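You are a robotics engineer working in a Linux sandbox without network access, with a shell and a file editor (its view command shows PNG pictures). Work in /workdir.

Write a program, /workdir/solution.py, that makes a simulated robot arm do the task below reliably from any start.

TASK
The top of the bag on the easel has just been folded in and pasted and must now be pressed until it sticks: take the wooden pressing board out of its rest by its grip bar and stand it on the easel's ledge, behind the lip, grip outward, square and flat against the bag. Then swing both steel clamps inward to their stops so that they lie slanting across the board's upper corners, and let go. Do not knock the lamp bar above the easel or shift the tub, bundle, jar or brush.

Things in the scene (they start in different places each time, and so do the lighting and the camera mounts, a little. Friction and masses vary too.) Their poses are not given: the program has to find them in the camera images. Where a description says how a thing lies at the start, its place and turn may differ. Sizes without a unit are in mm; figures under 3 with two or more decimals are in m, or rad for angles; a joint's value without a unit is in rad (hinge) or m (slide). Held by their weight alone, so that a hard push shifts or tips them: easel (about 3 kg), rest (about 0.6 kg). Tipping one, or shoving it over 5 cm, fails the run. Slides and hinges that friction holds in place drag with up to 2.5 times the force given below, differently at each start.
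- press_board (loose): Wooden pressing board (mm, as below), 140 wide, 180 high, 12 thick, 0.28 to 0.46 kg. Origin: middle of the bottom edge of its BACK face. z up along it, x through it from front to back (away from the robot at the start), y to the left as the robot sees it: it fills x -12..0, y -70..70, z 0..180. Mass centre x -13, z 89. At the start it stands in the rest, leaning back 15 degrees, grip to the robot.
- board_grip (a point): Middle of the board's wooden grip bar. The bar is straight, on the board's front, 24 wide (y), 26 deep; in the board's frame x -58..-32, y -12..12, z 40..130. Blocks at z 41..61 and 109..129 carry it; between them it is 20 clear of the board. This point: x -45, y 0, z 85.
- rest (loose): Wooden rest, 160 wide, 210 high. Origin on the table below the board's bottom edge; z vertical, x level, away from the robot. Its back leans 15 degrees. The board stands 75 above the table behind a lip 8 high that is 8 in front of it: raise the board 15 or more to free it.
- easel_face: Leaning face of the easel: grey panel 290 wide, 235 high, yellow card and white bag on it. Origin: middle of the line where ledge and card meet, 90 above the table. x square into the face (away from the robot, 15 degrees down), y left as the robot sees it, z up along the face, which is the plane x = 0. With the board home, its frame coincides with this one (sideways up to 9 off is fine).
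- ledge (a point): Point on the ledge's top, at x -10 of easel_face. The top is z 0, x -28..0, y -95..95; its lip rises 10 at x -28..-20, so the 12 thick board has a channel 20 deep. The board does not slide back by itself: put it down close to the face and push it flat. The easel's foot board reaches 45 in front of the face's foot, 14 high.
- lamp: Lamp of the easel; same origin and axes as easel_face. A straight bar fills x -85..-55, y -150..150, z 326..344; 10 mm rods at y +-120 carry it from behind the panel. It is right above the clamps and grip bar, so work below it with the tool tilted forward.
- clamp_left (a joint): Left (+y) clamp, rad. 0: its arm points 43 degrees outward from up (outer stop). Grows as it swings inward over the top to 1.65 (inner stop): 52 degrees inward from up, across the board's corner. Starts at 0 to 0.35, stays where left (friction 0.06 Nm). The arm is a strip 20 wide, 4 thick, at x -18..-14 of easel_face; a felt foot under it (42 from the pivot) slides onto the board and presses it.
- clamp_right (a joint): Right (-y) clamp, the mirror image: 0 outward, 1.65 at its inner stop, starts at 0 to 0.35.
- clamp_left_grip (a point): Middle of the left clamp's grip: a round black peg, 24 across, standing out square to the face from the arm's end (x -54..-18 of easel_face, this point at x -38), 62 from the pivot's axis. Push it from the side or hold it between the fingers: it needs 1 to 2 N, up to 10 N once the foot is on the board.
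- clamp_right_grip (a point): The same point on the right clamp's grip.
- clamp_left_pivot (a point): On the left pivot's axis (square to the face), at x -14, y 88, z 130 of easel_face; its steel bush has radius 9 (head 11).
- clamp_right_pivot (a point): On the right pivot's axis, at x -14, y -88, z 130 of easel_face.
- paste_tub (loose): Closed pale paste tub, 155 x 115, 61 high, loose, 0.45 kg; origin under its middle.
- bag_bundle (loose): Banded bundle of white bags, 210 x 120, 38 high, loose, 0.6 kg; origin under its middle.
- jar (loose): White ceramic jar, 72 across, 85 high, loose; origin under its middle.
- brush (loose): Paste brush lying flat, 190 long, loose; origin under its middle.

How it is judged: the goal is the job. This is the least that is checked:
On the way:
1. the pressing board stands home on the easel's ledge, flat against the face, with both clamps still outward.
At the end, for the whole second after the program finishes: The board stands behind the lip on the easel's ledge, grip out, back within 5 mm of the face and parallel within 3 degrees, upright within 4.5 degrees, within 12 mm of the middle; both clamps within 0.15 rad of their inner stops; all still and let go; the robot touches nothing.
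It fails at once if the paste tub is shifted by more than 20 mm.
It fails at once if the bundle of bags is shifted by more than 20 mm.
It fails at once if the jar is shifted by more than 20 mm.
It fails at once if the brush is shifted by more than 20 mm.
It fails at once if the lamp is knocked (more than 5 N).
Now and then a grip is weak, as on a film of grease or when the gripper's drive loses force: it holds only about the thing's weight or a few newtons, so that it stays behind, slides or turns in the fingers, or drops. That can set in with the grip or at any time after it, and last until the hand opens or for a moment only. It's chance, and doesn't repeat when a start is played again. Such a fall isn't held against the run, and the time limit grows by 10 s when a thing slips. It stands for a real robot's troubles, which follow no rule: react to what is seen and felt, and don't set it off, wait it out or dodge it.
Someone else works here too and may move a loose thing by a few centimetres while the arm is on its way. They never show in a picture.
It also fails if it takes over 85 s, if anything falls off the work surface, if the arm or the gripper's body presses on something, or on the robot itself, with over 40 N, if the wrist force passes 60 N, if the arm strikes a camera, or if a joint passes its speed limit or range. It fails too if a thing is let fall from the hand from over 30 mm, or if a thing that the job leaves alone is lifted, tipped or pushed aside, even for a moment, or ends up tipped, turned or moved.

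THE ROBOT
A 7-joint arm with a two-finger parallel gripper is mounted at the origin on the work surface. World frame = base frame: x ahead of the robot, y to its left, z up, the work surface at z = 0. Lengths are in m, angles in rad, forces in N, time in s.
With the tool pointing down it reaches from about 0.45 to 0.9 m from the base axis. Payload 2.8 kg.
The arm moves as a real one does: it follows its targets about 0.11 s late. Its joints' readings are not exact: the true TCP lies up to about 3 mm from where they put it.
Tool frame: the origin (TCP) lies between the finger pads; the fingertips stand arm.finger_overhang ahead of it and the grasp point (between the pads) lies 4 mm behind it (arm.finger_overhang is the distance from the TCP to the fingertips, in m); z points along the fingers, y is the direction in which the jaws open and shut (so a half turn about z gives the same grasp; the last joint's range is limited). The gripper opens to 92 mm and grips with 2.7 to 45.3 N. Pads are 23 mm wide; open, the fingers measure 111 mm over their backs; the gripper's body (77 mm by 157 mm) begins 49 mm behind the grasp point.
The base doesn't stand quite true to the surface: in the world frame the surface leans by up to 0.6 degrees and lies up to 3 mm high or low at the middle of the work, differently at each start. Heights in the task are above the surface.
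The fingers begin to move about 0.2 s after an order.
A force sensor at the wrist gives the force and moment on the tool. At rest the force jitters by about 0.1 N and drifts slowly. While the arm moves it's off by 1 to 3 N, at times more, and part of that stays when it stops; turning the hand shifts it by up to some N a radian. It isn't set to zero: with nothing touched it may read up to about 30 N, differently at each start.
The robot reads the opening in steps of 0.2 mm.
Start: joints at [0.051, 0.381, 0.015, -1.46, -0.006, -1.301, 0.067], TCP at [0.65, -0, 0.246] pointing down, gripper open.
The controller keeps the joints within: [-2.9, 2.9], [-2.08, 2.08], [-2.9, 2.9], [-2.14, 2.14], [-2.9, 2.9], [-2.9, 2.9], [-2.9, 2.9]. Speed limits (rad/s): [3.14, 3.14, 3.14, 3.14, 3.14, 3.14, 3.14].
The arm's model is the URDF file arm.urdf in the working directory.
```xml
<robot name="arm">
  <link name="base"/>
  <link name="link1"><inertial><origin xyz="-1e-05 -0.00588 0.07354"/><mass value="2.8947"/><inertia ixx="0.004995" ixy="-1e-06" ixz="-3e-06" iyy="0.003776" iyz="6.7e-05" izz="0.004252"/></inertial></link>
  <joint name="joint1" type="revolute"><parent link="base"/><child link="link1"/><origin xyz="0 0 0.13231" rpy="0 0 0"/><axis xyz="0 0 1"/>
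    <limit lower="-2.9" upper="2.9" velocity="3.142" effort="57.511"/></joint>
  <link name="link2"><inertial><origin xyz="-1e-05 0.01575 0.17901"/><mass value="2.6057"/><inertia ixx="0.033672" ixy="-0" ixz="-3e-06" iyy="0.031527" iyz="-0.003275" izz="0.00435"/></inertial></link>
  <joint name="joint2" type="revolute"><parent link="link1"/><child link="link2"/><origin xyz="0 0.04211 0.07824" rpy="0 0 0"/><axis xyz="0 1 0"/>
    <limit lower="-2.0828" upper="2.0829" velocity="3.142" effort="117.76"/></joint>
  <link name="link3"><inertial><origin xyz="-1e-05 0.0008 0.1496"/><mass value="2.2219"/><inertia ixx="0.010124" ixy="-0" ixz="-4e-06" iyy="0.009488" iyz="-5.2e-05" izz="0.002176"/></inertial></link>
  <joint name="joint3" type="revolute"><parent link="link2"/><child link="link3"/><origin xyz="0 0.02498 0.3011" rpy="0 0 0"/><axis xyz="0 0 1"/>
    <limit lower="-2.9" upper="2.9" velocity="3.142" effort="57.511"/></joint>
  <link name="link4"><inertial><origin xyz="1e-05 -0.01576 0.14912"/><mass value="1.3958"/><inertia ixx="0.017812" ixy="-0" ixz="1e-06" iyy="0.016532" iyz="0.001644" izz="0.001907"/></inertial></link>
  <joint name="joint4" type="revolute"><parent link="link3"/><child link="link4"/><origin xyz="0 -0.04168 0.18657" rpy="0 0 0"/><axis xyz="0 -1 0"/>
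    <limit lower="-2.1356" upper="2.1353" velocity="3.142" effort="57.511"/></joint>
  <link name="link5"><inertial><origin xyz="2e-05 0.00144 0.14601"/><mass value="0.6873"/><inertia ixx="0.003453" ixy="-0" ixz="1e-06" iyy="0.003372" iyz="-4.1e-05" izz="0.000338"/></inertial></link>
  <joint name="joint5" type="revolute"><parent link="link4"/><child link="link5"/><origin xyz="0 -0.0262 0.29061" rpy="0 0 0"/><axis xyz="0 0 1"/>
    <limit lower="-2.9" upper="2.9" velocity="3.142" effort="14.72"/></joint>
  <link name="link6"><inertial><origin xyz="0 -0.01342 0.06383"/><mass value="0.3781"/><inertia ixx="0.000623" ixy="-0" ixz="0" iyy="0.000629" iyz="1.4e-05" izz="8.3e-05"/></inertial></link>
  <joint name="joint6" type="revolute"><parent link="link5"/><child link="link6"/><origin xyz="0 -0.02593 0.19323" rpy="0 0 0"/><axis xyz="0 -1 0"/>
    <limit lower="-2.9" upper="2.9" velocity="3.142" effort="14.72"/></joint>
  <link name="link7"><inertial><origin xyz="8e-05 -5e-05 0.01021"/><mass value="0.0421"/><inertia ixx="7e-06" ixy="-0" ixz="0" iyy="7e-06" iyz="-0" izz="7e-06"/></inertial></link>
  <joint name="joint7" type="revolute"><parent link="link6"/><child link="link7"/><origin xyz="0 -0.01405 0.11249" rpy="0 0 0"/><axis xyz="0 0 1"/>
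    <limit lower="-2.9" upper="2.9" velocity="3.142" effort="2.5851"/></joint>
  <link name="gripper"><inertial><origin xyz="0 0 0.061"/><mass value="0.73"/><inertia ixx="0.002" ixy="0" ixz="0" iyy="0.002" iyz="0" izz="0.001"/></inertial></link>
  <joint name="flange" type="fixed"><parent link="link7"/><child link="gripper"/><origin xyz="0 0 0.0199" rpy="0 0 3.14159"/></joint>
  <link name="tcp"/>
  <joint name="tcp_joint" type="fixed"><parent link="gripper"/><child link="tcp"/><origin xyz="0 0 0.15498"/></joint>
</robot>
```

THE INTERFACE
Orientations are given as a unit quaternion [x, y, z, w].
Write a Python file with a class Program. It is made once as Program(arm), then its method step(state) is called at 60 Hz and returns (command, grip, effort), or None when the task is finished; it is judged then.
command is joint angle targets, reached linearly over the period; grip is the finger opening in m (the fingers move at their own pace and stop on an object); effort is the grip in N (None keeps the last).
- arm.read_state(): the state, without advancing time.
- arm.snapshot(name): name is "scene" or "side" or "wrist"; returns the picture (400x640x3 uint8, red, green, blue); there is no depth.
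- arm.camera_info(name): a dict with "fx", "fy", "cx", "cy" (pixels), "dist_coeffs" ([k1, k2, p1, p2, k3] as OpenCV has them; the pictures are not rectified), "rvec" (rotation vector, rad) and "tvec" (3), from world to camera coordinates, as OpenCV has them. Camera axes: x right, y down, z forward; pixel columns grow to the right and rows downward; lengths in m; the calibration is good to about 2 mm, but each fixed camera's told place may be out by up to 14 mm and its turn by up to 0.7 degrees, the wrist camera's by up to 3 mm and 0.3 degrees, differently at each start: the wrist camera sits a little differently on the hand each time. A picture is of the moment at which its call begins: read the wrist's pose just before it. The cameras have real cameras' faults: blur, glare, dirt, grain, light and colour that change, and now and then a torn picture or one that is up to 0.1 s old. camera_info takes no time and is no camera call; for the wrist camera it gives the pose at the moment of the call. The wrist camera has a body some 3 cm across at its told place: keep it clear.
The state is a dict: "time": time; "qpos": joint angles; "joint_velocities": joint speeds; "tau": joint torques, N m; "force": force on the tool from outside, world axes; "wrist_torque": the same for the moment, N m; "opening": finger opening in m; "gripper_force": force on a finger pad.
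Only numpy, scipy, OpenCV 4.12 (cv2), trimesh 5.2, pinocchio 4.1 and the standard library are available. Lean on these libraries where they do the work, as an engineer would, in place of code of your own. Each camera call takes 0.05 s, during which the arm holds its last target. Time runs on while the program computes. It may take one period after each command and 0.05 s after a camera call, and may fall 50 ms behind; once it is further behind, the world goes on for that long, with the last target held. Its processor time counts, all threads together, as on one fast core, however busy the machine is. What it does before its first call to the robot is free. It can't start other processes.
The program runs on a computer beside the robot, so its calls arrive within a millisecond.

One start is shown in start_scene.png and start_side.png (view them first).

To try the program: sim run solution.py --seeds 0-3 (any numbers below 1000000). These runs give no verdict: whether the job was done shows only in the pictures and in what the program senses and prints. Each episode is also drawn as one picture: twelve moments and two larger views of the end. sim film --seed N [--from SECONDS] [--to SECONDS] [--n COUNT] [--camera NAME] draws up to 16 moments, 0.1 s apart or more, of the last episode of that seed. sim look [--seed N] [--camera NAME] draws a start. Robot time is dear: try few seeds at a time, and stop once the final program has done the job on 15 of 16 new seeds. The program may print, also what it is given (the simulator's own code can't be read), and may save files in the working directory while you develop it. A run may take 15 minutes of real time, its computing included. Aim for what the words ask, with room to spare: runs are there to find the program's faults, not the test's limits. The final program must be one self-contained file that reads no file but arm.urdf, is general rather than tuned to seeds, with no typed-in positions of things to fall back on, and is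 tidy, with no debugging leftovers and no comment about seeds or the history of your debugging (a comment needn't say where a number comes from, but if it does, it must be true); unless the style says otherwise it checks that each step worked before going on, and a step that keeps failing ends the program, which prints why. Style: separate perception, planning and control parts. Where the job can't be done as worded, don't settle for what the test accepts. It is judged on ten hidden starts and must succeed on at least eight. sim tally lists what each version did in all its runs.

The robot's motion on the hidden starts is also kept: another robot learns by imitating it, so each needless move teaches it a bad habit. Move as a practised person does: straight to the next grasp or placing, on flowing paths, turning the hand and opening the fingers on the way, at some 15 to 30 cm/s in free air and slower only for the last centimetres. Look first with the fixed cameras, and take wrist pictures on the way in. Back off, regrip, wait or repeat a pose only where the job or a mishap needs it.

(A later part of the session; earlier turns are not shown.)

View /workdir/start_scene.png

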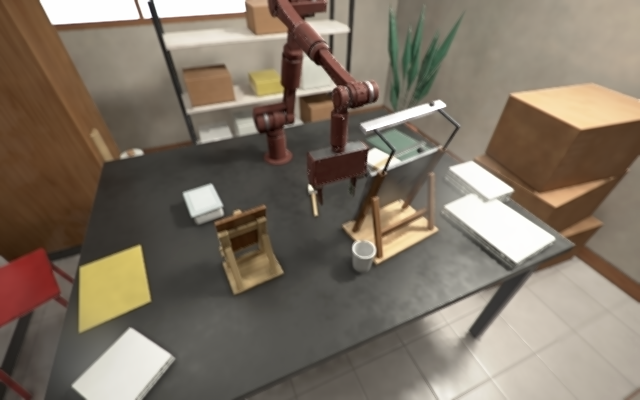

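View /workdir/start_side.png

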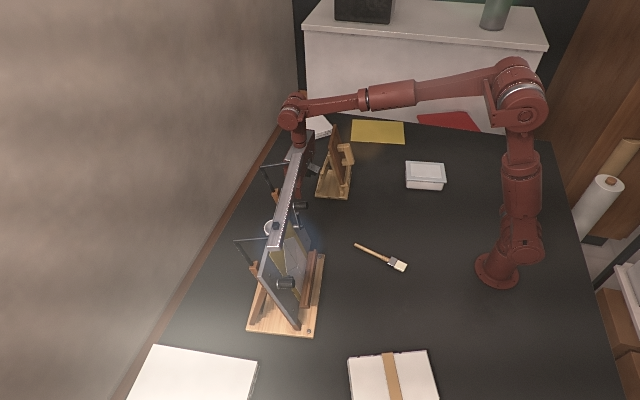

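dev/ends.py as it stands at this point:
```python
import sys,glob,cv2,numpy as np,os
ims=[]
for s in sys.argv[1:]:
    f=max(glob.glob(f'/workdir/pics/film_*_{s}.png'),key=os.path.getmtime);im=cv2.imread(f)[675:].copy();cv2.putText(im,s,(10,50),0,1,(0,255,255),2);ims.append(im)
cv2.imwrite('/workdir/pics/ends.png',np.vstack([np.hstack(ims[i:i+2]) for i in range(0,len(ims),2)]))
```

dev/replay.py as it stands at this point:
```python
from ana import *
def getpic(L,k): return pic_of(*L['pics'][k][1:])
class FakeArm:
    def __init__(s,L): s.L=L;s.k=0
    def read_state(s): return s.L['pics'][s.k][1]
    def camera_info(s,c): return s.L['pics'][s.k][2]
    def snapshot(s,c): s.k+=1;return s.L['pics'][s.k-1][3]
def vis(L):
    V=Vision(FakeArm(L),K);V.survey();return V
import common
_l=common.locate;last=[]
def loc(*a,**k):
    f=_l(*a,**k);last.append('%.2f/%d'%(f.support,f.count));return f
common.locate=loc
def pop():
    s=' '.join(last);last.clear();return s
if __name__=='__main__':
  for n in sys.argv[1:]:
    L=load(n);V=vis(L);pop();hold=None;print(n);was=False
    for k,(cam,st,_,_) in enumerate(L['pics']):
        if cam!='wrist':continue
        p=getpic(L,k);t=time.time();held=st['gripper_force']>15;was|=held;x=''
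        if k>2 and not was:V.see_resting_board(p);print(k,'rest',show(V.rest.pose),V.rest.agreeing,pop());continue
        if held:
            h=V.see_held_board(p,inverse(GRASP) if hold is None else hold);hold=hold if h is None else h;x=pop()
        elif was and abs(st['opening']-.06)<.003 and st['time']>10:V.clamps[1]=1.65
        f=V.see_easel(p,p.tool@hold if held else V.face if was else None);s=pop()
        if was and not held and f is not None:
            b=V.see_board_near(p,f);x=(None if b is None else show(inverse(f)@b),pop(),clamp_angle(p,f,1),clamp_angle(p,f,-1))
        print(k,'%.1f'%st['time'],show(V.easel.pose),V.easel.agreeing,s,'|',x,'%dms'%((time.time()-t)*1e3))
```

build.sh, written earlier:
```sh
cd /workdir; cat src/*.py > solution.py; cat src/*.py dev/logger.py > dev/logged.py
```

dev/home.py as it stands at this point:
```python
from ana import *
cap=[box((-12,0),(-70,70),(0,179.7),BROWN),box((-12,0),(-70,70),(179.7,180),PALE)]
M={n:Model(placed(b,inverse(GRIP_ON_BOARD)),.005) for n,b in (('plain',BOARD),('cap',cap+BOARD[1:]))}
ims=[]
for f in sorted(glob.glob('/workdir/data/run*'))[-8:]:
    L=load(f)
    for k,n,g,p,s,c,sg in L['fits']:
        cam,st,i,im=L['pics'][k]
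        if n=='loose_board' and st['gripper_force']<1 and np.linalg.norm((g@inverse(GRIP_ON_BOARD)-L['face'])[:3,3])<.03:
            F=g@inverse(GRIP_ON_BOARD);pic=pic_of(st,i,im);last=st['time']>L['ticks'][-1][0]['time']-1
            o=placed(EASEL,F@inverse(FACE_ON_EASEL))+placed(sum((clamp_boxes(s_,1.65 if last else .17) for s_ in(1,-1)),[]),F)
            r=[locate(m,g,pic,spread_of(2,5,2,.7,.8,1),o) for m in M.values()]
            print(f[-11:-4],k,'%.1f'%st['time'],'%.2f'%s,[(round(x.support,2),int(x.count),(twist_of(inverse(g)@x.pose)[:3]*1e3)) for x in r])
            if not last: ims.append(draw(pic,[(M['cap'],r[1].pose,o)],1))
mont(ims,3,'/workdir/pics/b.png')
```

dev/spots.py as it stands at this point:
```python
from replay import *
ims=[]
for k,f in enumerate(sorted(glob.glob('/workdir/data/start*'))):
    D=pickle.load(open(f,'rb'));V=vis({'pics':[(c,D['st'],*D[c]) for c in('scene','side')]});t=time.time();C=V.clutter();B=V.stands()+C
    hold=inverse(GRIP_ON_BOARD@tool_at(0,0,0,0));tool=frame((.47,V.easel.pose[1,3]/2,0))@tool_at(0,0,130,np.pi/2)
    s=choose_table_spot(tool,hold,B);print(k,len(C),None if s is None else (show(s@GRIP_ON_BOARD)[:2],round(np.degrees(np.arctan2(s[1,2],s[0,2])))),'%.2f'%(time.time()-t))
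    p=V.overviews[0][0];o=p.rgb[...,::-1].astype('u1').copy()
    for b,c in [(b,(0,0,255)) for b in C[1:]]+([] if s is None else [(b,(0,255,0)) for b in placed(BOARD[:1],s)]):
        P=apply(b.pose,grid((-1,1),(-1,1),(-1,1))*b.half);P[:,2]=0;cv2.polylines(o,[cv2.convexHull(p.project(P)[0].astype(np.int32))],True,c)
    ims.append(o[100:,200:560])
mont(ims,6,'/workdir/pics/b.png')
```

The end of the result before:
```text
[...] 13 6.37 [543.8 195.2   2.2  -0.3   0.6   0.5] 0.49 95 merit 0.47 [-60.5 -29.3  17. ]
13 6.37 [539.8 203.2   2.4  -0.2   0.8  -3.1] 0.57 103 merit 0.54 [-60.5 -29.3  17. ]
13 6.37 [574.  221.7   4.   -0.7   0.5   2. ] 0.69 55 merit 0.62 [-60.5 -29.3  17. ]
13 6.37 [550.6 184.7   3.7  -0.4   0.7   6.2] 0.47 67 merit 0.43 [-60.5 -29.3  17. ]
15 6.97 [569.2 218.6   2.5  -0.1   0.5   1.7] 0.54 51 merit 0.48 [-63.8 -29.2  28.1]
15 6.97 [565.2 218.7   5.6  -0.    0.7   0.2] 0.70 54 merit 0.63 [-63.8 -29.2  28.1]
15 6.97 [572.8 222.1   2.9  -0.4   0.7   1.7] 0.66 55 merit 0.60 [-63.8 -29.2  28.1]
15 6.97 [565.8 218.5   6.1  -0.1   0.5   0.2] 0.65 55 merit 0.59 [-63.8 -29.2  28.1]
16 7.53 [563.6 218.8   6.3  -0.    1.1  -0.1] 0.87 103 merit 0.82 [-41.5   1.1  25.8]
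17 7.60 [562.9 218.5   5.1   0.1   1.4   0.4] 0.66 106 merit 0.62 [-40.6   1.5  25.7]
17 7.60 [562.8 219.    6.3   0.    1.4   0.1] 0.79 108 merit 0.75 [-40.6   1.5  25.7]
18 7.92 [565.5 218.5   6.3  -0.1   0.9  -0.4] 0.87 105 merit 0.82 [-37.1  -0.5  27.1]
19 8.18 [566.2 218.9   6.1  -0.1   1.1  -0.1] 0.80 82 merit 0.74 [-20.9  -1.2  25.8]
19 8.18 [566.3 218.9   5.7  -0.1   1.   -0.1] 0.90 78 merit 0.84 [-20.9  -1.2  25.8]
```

```bash
cd /workdir && cat > dev/early.py <<'E'
import sys,subprocess,cv2,numpy as np
ims=[]
for s in sys.argv[1:]:
    o=subprocess.run(f'sim film --seed {s} --from 0 --to 4.4 --n 2 --camera scene',shell=True,capture_output=True,text=True,cwd='/workdir').stdout
    im=cv2.imread(o.split('picture: ')[1].strip());w=300 if im.shape[0]==225 else im.shape[1]//2
    a,b=[cv2.cvtColor(im[:,i*w:(i+1)*w],cv2.COLOR_BGR2GRAY) for i in(0,1)]
    d=np.dstack([a,a,b]);d=cv2.resize(d,(800,600),interpolation=cv2.INTER_CUBIC);cv2.putText(d,s,(10,70),0,1,(0,255,255),2);ims.append(d)
cv2.imwrite('/workdir/pics/early.png',np.vstack([np.hstack(ims[i:i+4]) for i in range(0,len(ims),4)]))
E
sh dev/build.sh; md5sum solution.py; sim run solution.py --seeds 300-303 | grep -v drawn; python3 dev/ends.py 300 301 302 303; timeout 200 python3 dev/early.py 300 301 302 303; sim tally | tail -1
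```

View /workdir/pics/ends.png

View /workdir/pics/early.png

```text
2d93b5bb3237c1386038a3198c940b74  solution.py
seed 300: ran (19.81 s, 0.51 s of it while the program computed)
  peaks (forces smoothed over 0.04 s; joint_speed as a share of its limit): {'wrist_N': 12.25, 'joint_speed': 0.4}; upsets: ['easel was moved 15 mm at 5.8 s']
  printed:
      6.0 s  the easel has been moved
     10.9 s  the board stands on the easel
     13.5 s  the left clamp is at its stop
     17.5 s  the right clamp is at its stop
     18.5 s  done
seed 301: ran (17.66 s, 0.54 s of it while the program computed)
  peaks (forces smoothed over 0.04 s; joint_speed as a share of its limit): {'wrist_N': 11.84, 'joint_speed': 0.41}; upsets: ['easel was moved 23 mm at 4.9 s']
  printed:
      8.9 s  the board stands on the easel
     11.5 s  the left clamp is at its stop
     15.4 s  the right clamp is at its stop
     16.3 s  done
seed 302: ran (5.22 s, 1.0 s of it while the program computed)
  peaks (forces smoothed over 0.04 s; joint_speed as a share of its limit): {'wrist_N': 17.14, 'joint_speed': 0.27}
  printed:
      1.2 s  the hand has met something
      1.6 s  the hand has met something
      3.5 s  giving up: the board lies where the hand can't get at its grip
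seed 303: ran (18.2 s, 0.55 s of it while the program computed)
  peaks (forces smoothed over 0.04 s; joint_speed as a share of its limit): {'wrist_N': 11.55, 'joint_speed': 0.35}
  printed:
      9.2 s  the board stands on the easel
     11.8 s  the left clamp is at its stop
     16.0 s  the right clamp is at its stop
     16.9 s  done
4 run
version 20, solution.py as it stands: 4 runs, on seeds 300-303; peak wrist force 17 N, highest fall 0 mm, largest shift of a thing to be left alone 0 mm
```

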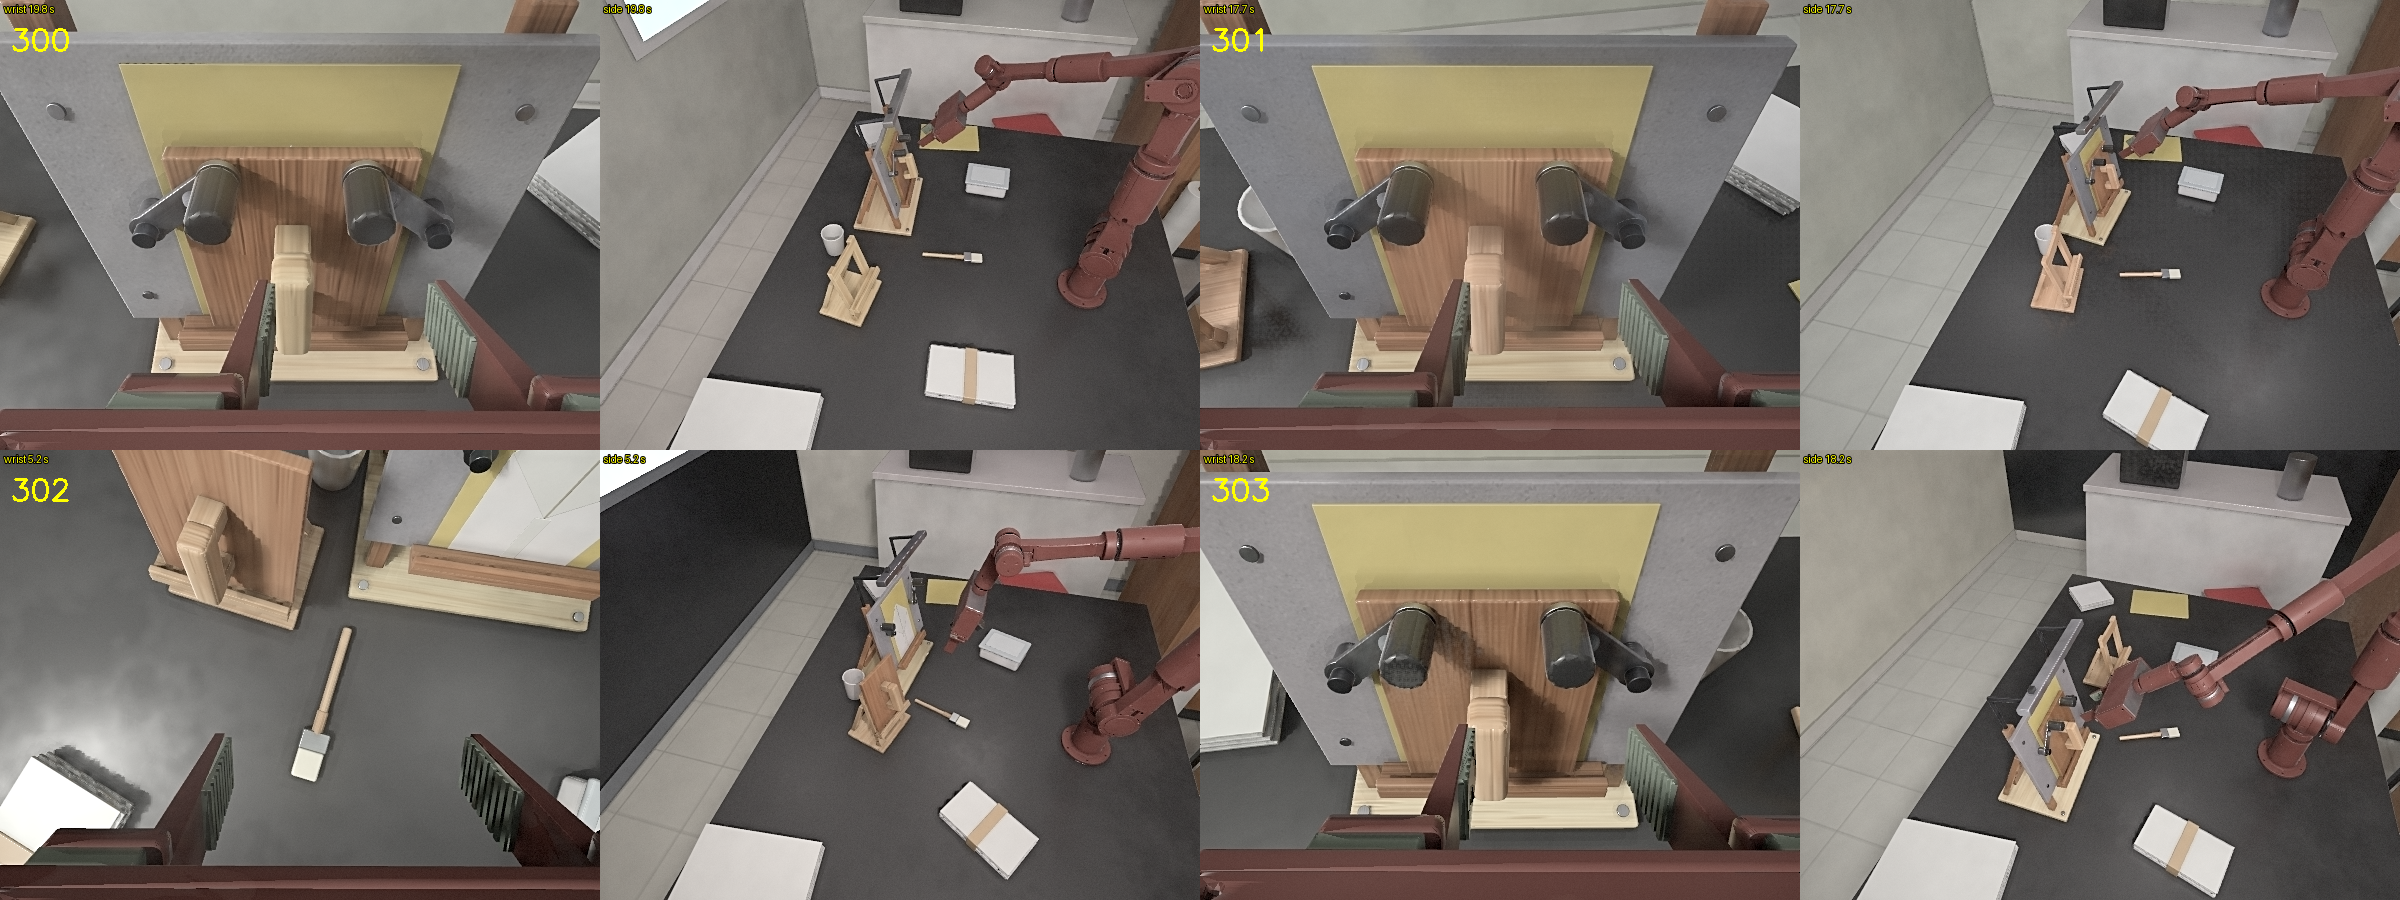

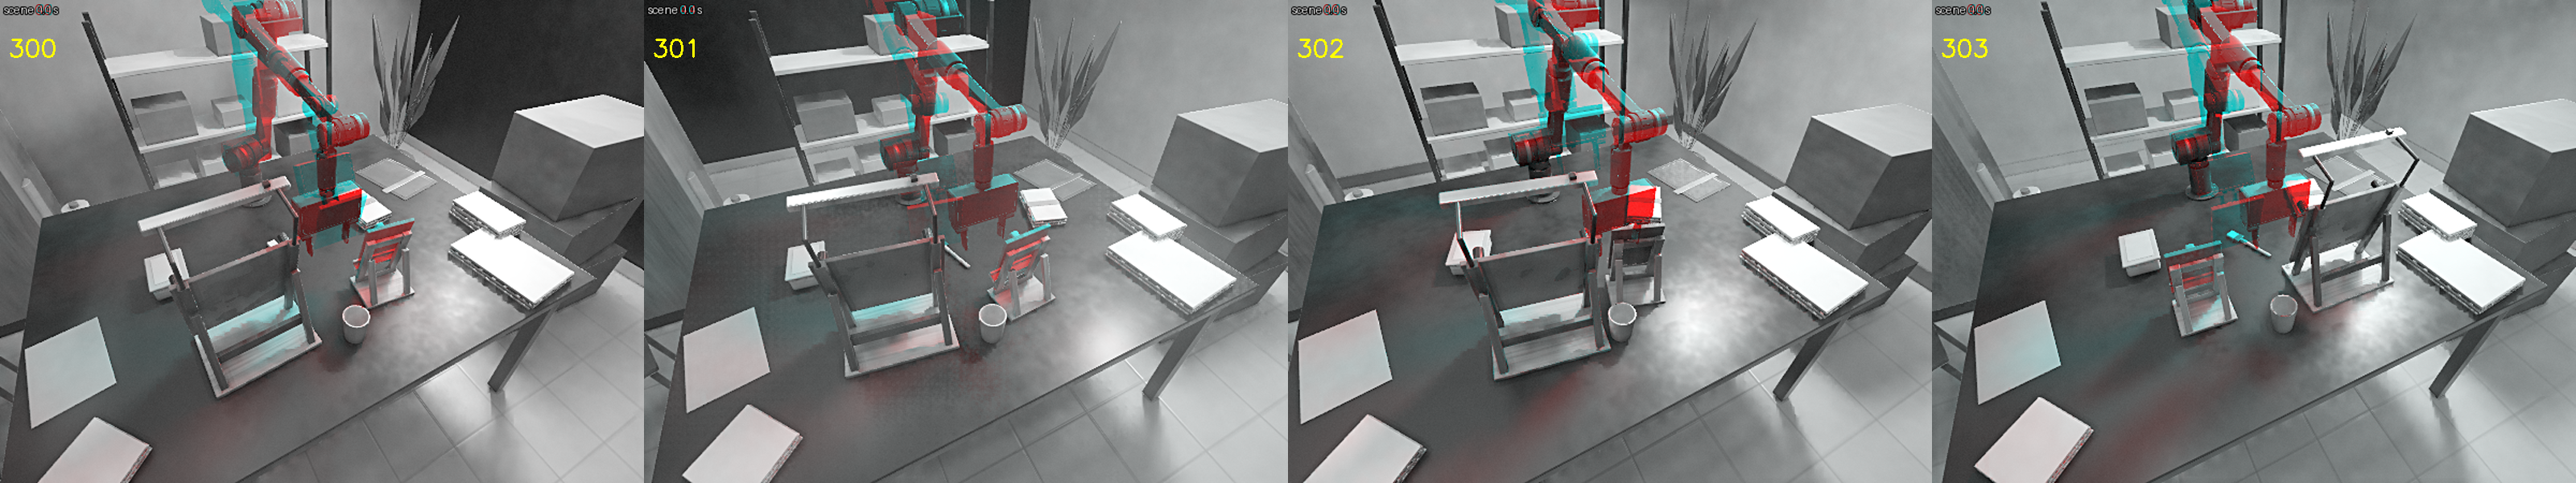

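```bash
cd /workdir && sim run dev/logged.py --seeds 302 | grep -v drawn; sim film --seed 302 --from 0.6 --to 2.1 --n 16 --camera side | tee /tmp/o; cp $(sed 's/picture: //' /tmp/o) pics/c.png; cd dev; timeout 200 python3 - <<'E'
from replay import *
import os
im=cv2.imread('/workdir/pics/c.png');T=[im[225*(k//4):225*(k//4+1),300*(k%4):300*(k%4+1)] for k in range(16)]
R=[cv2.resize(t[30:160,90:190],None,fx=3,fy=3,interpolation=cv2.INTER_CUBIC) for t in T]
for r,t in zip(R,T):r[:14,:70]=t[:14,:70]
cv2.imwrite('/workdir/pics/c.png',np.vstack([np.hstack(R[:8]),np.hstack(R[8:])]))
f=max(glob.glob('/workdir/data/run*'),key=os.path.getmtime);print(f);L=load(f);V=vis(L);print(show(V.easel.pose),show(V.rest.pose),pop()[-200:])
for k,n,g,p,s,c,sg in L['fits']:
    if k>=2 and s>.5:print(k,n,show(p),'%.2f %d'%(s,c))
V.see_easel(getpic(L,2));E=V.easel.pose;print(show(E));S=getpic(L,2).tool;print('sidestep',plan_sidestep(S,V.stands()+placed(BOARD,V.seat)))
f0=L['ticks'][0][0]['force']
for st,c in L['ticks'][:70:3]:
    T=K.tool(st['qpos']);print('%.2f'%st['time'],show(T@POINT_DOWN),'F',st['force']-f0,'M',(st['wrist_torque']-L['ticks'][0][0]['wrist_torque'])*10,[int(1e3*clearances(T[None],hand_balls(.064),b)[0]) for b in (placed([LAMP]+LAMP_RODS,E),V.clamp_boxes(),placed(EASEL[2:],E),placed(REST+RESTING_BOARD,V.rest.pose))])
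ims=[draw(getpic(L,k),[(V.far_easel,V.easel.pose,()),(V.far_rest,V.rest.pose,())],2) for k in (0,1,2)]
mont(ims,2,'/workdir/pics/b.png')
E
```

View /workdir/pics/b.png

View /workdir/pics/c.png

```text
seed 302: ran (5.28 s, 1.08 s of it while the program computed)
  peaks (forces smoothed over 0.04 s; joint_speed as a share of its limit): {'wrist_N': 16.76, 'joint_speed': 0.23}
  printed:
      1.2 s  the hand has met something
      1.6 s  the hand has met something
           recover_board False [  -9.1   76.1 -121.5    0.3   66.9    0.6]
      3.5 s  giving up: the board lies where the hand can't get at its grip
    /workdir/data/run_1799235101.36.pkl
1 run
picture: /workdir/pics/part_14_302.png
/workdir/data/run_1799235101.36.pkl
[ 592.9 -180.6    0.     0.     0.    -8.8] [586.6  99.7   0.    0.    0.  -22. ] 0.58/158 0.73/124 0.19/166 0.33/152 0.28/143 0.36/141 0.28/129 0.27/175 0.66/84 0.65/66 0.25/119 0.30/72 0.20/108 0.23/84 0.18/37 0.25/80 0.03/118 0.49/12 0.13/56 0.23/83
2 near_easel [ 589.  -192.7    0.1   -0.    -0.4   -9. ] 0.63 200
2 near_easel [ 588.6 -194.5    0.7   -0.5   -0.4   -9. ] 0.64 200
2 near_easel [ 586.4 -193.1   -0.6   -0.2   -0.4  -10. ] 0.63 197
2 near_easel [ 587.  -193.9   -0.4   -0.3   -0.4   -9.7] 0.57 200
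3 near_easel [ 590.  -189.8    1.2    0.1   -0.3   -8.4] 0.90 219
3 near_rest [577.   92.2  -1.3   0.1   0.  -18.2] 0.78 140
3 standing_board [576.1  90.4  -2.3   0.   -0.1 -18.1] 0.65 59
3 near_rest [576.3  92.   -0.6   0.   -0.  -17.5] 0.75 141
3 standing_board [575.9  90.   -1.8   0.   -0.1 -17.8] 0.66 51
3 loose_board [557.4  96.1 171.7  -0.3  15.1 -17.5] 0.78 62
3 loose_board [610.2  75.7  55.5  -2.3  69.2  70.6] 0.64 64
3 loose_board [601.   59.3  82.8  -3.8  53.6  71.7] 0.56 85
3 loose_board [ 645.4 -122.7   32.8    4.6   82.    -3.9] 0.92 52
[ 589.  -192.5    0.2   -0.    -0.2   -9. ]
sidestep [-11.1   0.   27.9]
0.00 [650.2   0.7 244.5   0.    0.2  -0.1] F [0. 0. 0.] M [0. 0. 0.] [2, 2, -19, 23]
0.77 [650.2   0.7 244.3   0.    0.2  -0.1] F [ 0.3 -0.2  0.1] M [-0.   0.   0.3] [2, 2, -19, 23]
0.82 [650.2   0.7 244.3   0.    0.2  -0.1] F [ 0.3 -0.2  0.1] M [ 0.1 -0.1  0.2] [2, 2, -19, 23]
0.87 [650.2   0.7 244.3   0.    0.2  -0.1] F [ 0.3 -0.3  0.3] M [ 0.  -0.2  0.2] [2, 2, -19, 23]
0.92 [649.9   0.7 244.3   0.    0.3  -0.1] F [ 0.4 -0.1 -0. ] M [-0.1 -0.2  0.1] [2, 2, -18, 23]
0.97 [649.1   0.6 245.1   0.    0.4  -0.1] F [ 0.4  0.  -0.7] M [-0.1 -0.2  0.3] [3, 2, -18, 22]
1.02 [647.6   0.4 247.8   0.    0.4  -0.1] F [ 0.4  0.7 -0.3] M [-0.2 -0.5  0.2] [2, 4, -15, 20]
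1.07 [645.6   0.1 252.8   0.    0.3  -0.1] F [-0.1  0.2 -0.4] M [ 0.  -0.2  0.2] [4, 7, -10, 19]
1.12 [642.2  -0.1 259.5   0.   -0.1  -0.3] F [ 1.1 -0.4  0.5] M [-0.1 -1.4  0.2] [6, 6, -4, 17]
1.17 [634.9  -0.3 265.    0.1  -0.6  -0.6] F [0.5 0.  0.8] M [ 0.  -0.7  0.3] [4, 6, 1, 14]
1.22 [624.1   0.3 265.4   0.1  -0.8  -0.9] F [  2.6  -1.1 -12.7] M [6.4 1.7 1.2] [3, 4, 9, 8]
1.27 [611.2   0.7 266.9   0.1  -1.   -1.8] F [ -1.   -1.4 -10.9] M [ 7.5  2.5 -1.5] [3, 2, 22, 7]
1.32 [605.2   2.  268.4   0.1  -1.3  -1.9] F [-2.1 -0.6 -8.5] M [ 6.7  3.3 -0.6] [6, 4, 29, 7]
1.37 [604.2   2.8 268.9   0.2  -1.6  -1.9] F [-0.6  1.3 -8.4] M [ 6.8  1.8 -0.1] [5, 5, 31, 7]
1.48 [604.2   2.6 269.    0.2  -1.8  -2. ] F [ 0.   1.  -8.4] M [ 6.1  1.6 -0.2] [5, 5, 31, 7]
1.53 [603.7   2.5 269.2   0.1  -1.8  -2. ] F [-0.   0.6 -9.8] M [ 6.9  1.9 -0.3] [5, 5, 32, 8]
1.58 [602.3   2.5 269.6   0.2  -1.8  -2. ] F [  0.1   0.6 -13.2] M [ 8.9  2.3 -0.3] [5, 4, 33, 8]
1.63 [599.2   2.3 270.6   0.2  -1.7  -2. ] F [ -0.4   0.5 -16.7] M [11.3  3.2 -0.5] [5, 5, 36, 10]
1.68 [595.7   1.9 272.6   0.1  -1.6  -2.1] F [ -2.   -0.8 -17. ] M [12.2  4.7 -0.6] [4, 6, 40, 12]
1.73 [595.2   1.3 274.5   0.1  -1.7  -2.1] F [  0.    0.3 -13.4] M [10.   2.5 -0.3] [2, 5, 41, 14]
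1.78 [595.4   0.9 276.1  -0.   -1.8  -2.1] F [-1.8  0.  -1.3] M [ 0.2  1.7 -1.5] [1, 4, 42, 15]
1.90 [596.9   0.6 281.5  -0.1  -2.4  -1.9] F [ 0.2 -0.   0.1] M [-0.   0.2 -0. ] [-4, 2, 43, 20]
1.95 [596.8   0.5 282.   -0.1  -2.5  -1.9] F [ 0.5 -0.  -0.3] M [0.1 0.1 0.1] [-4, 2, 44, 21]
2.00 [596.    0.6 283.5  -0.   -2.5  -1.9] F [ 0.  -0.  -0.1] M [ 0.  -0.  -0.1] [-6, 3, 45, 23]
```

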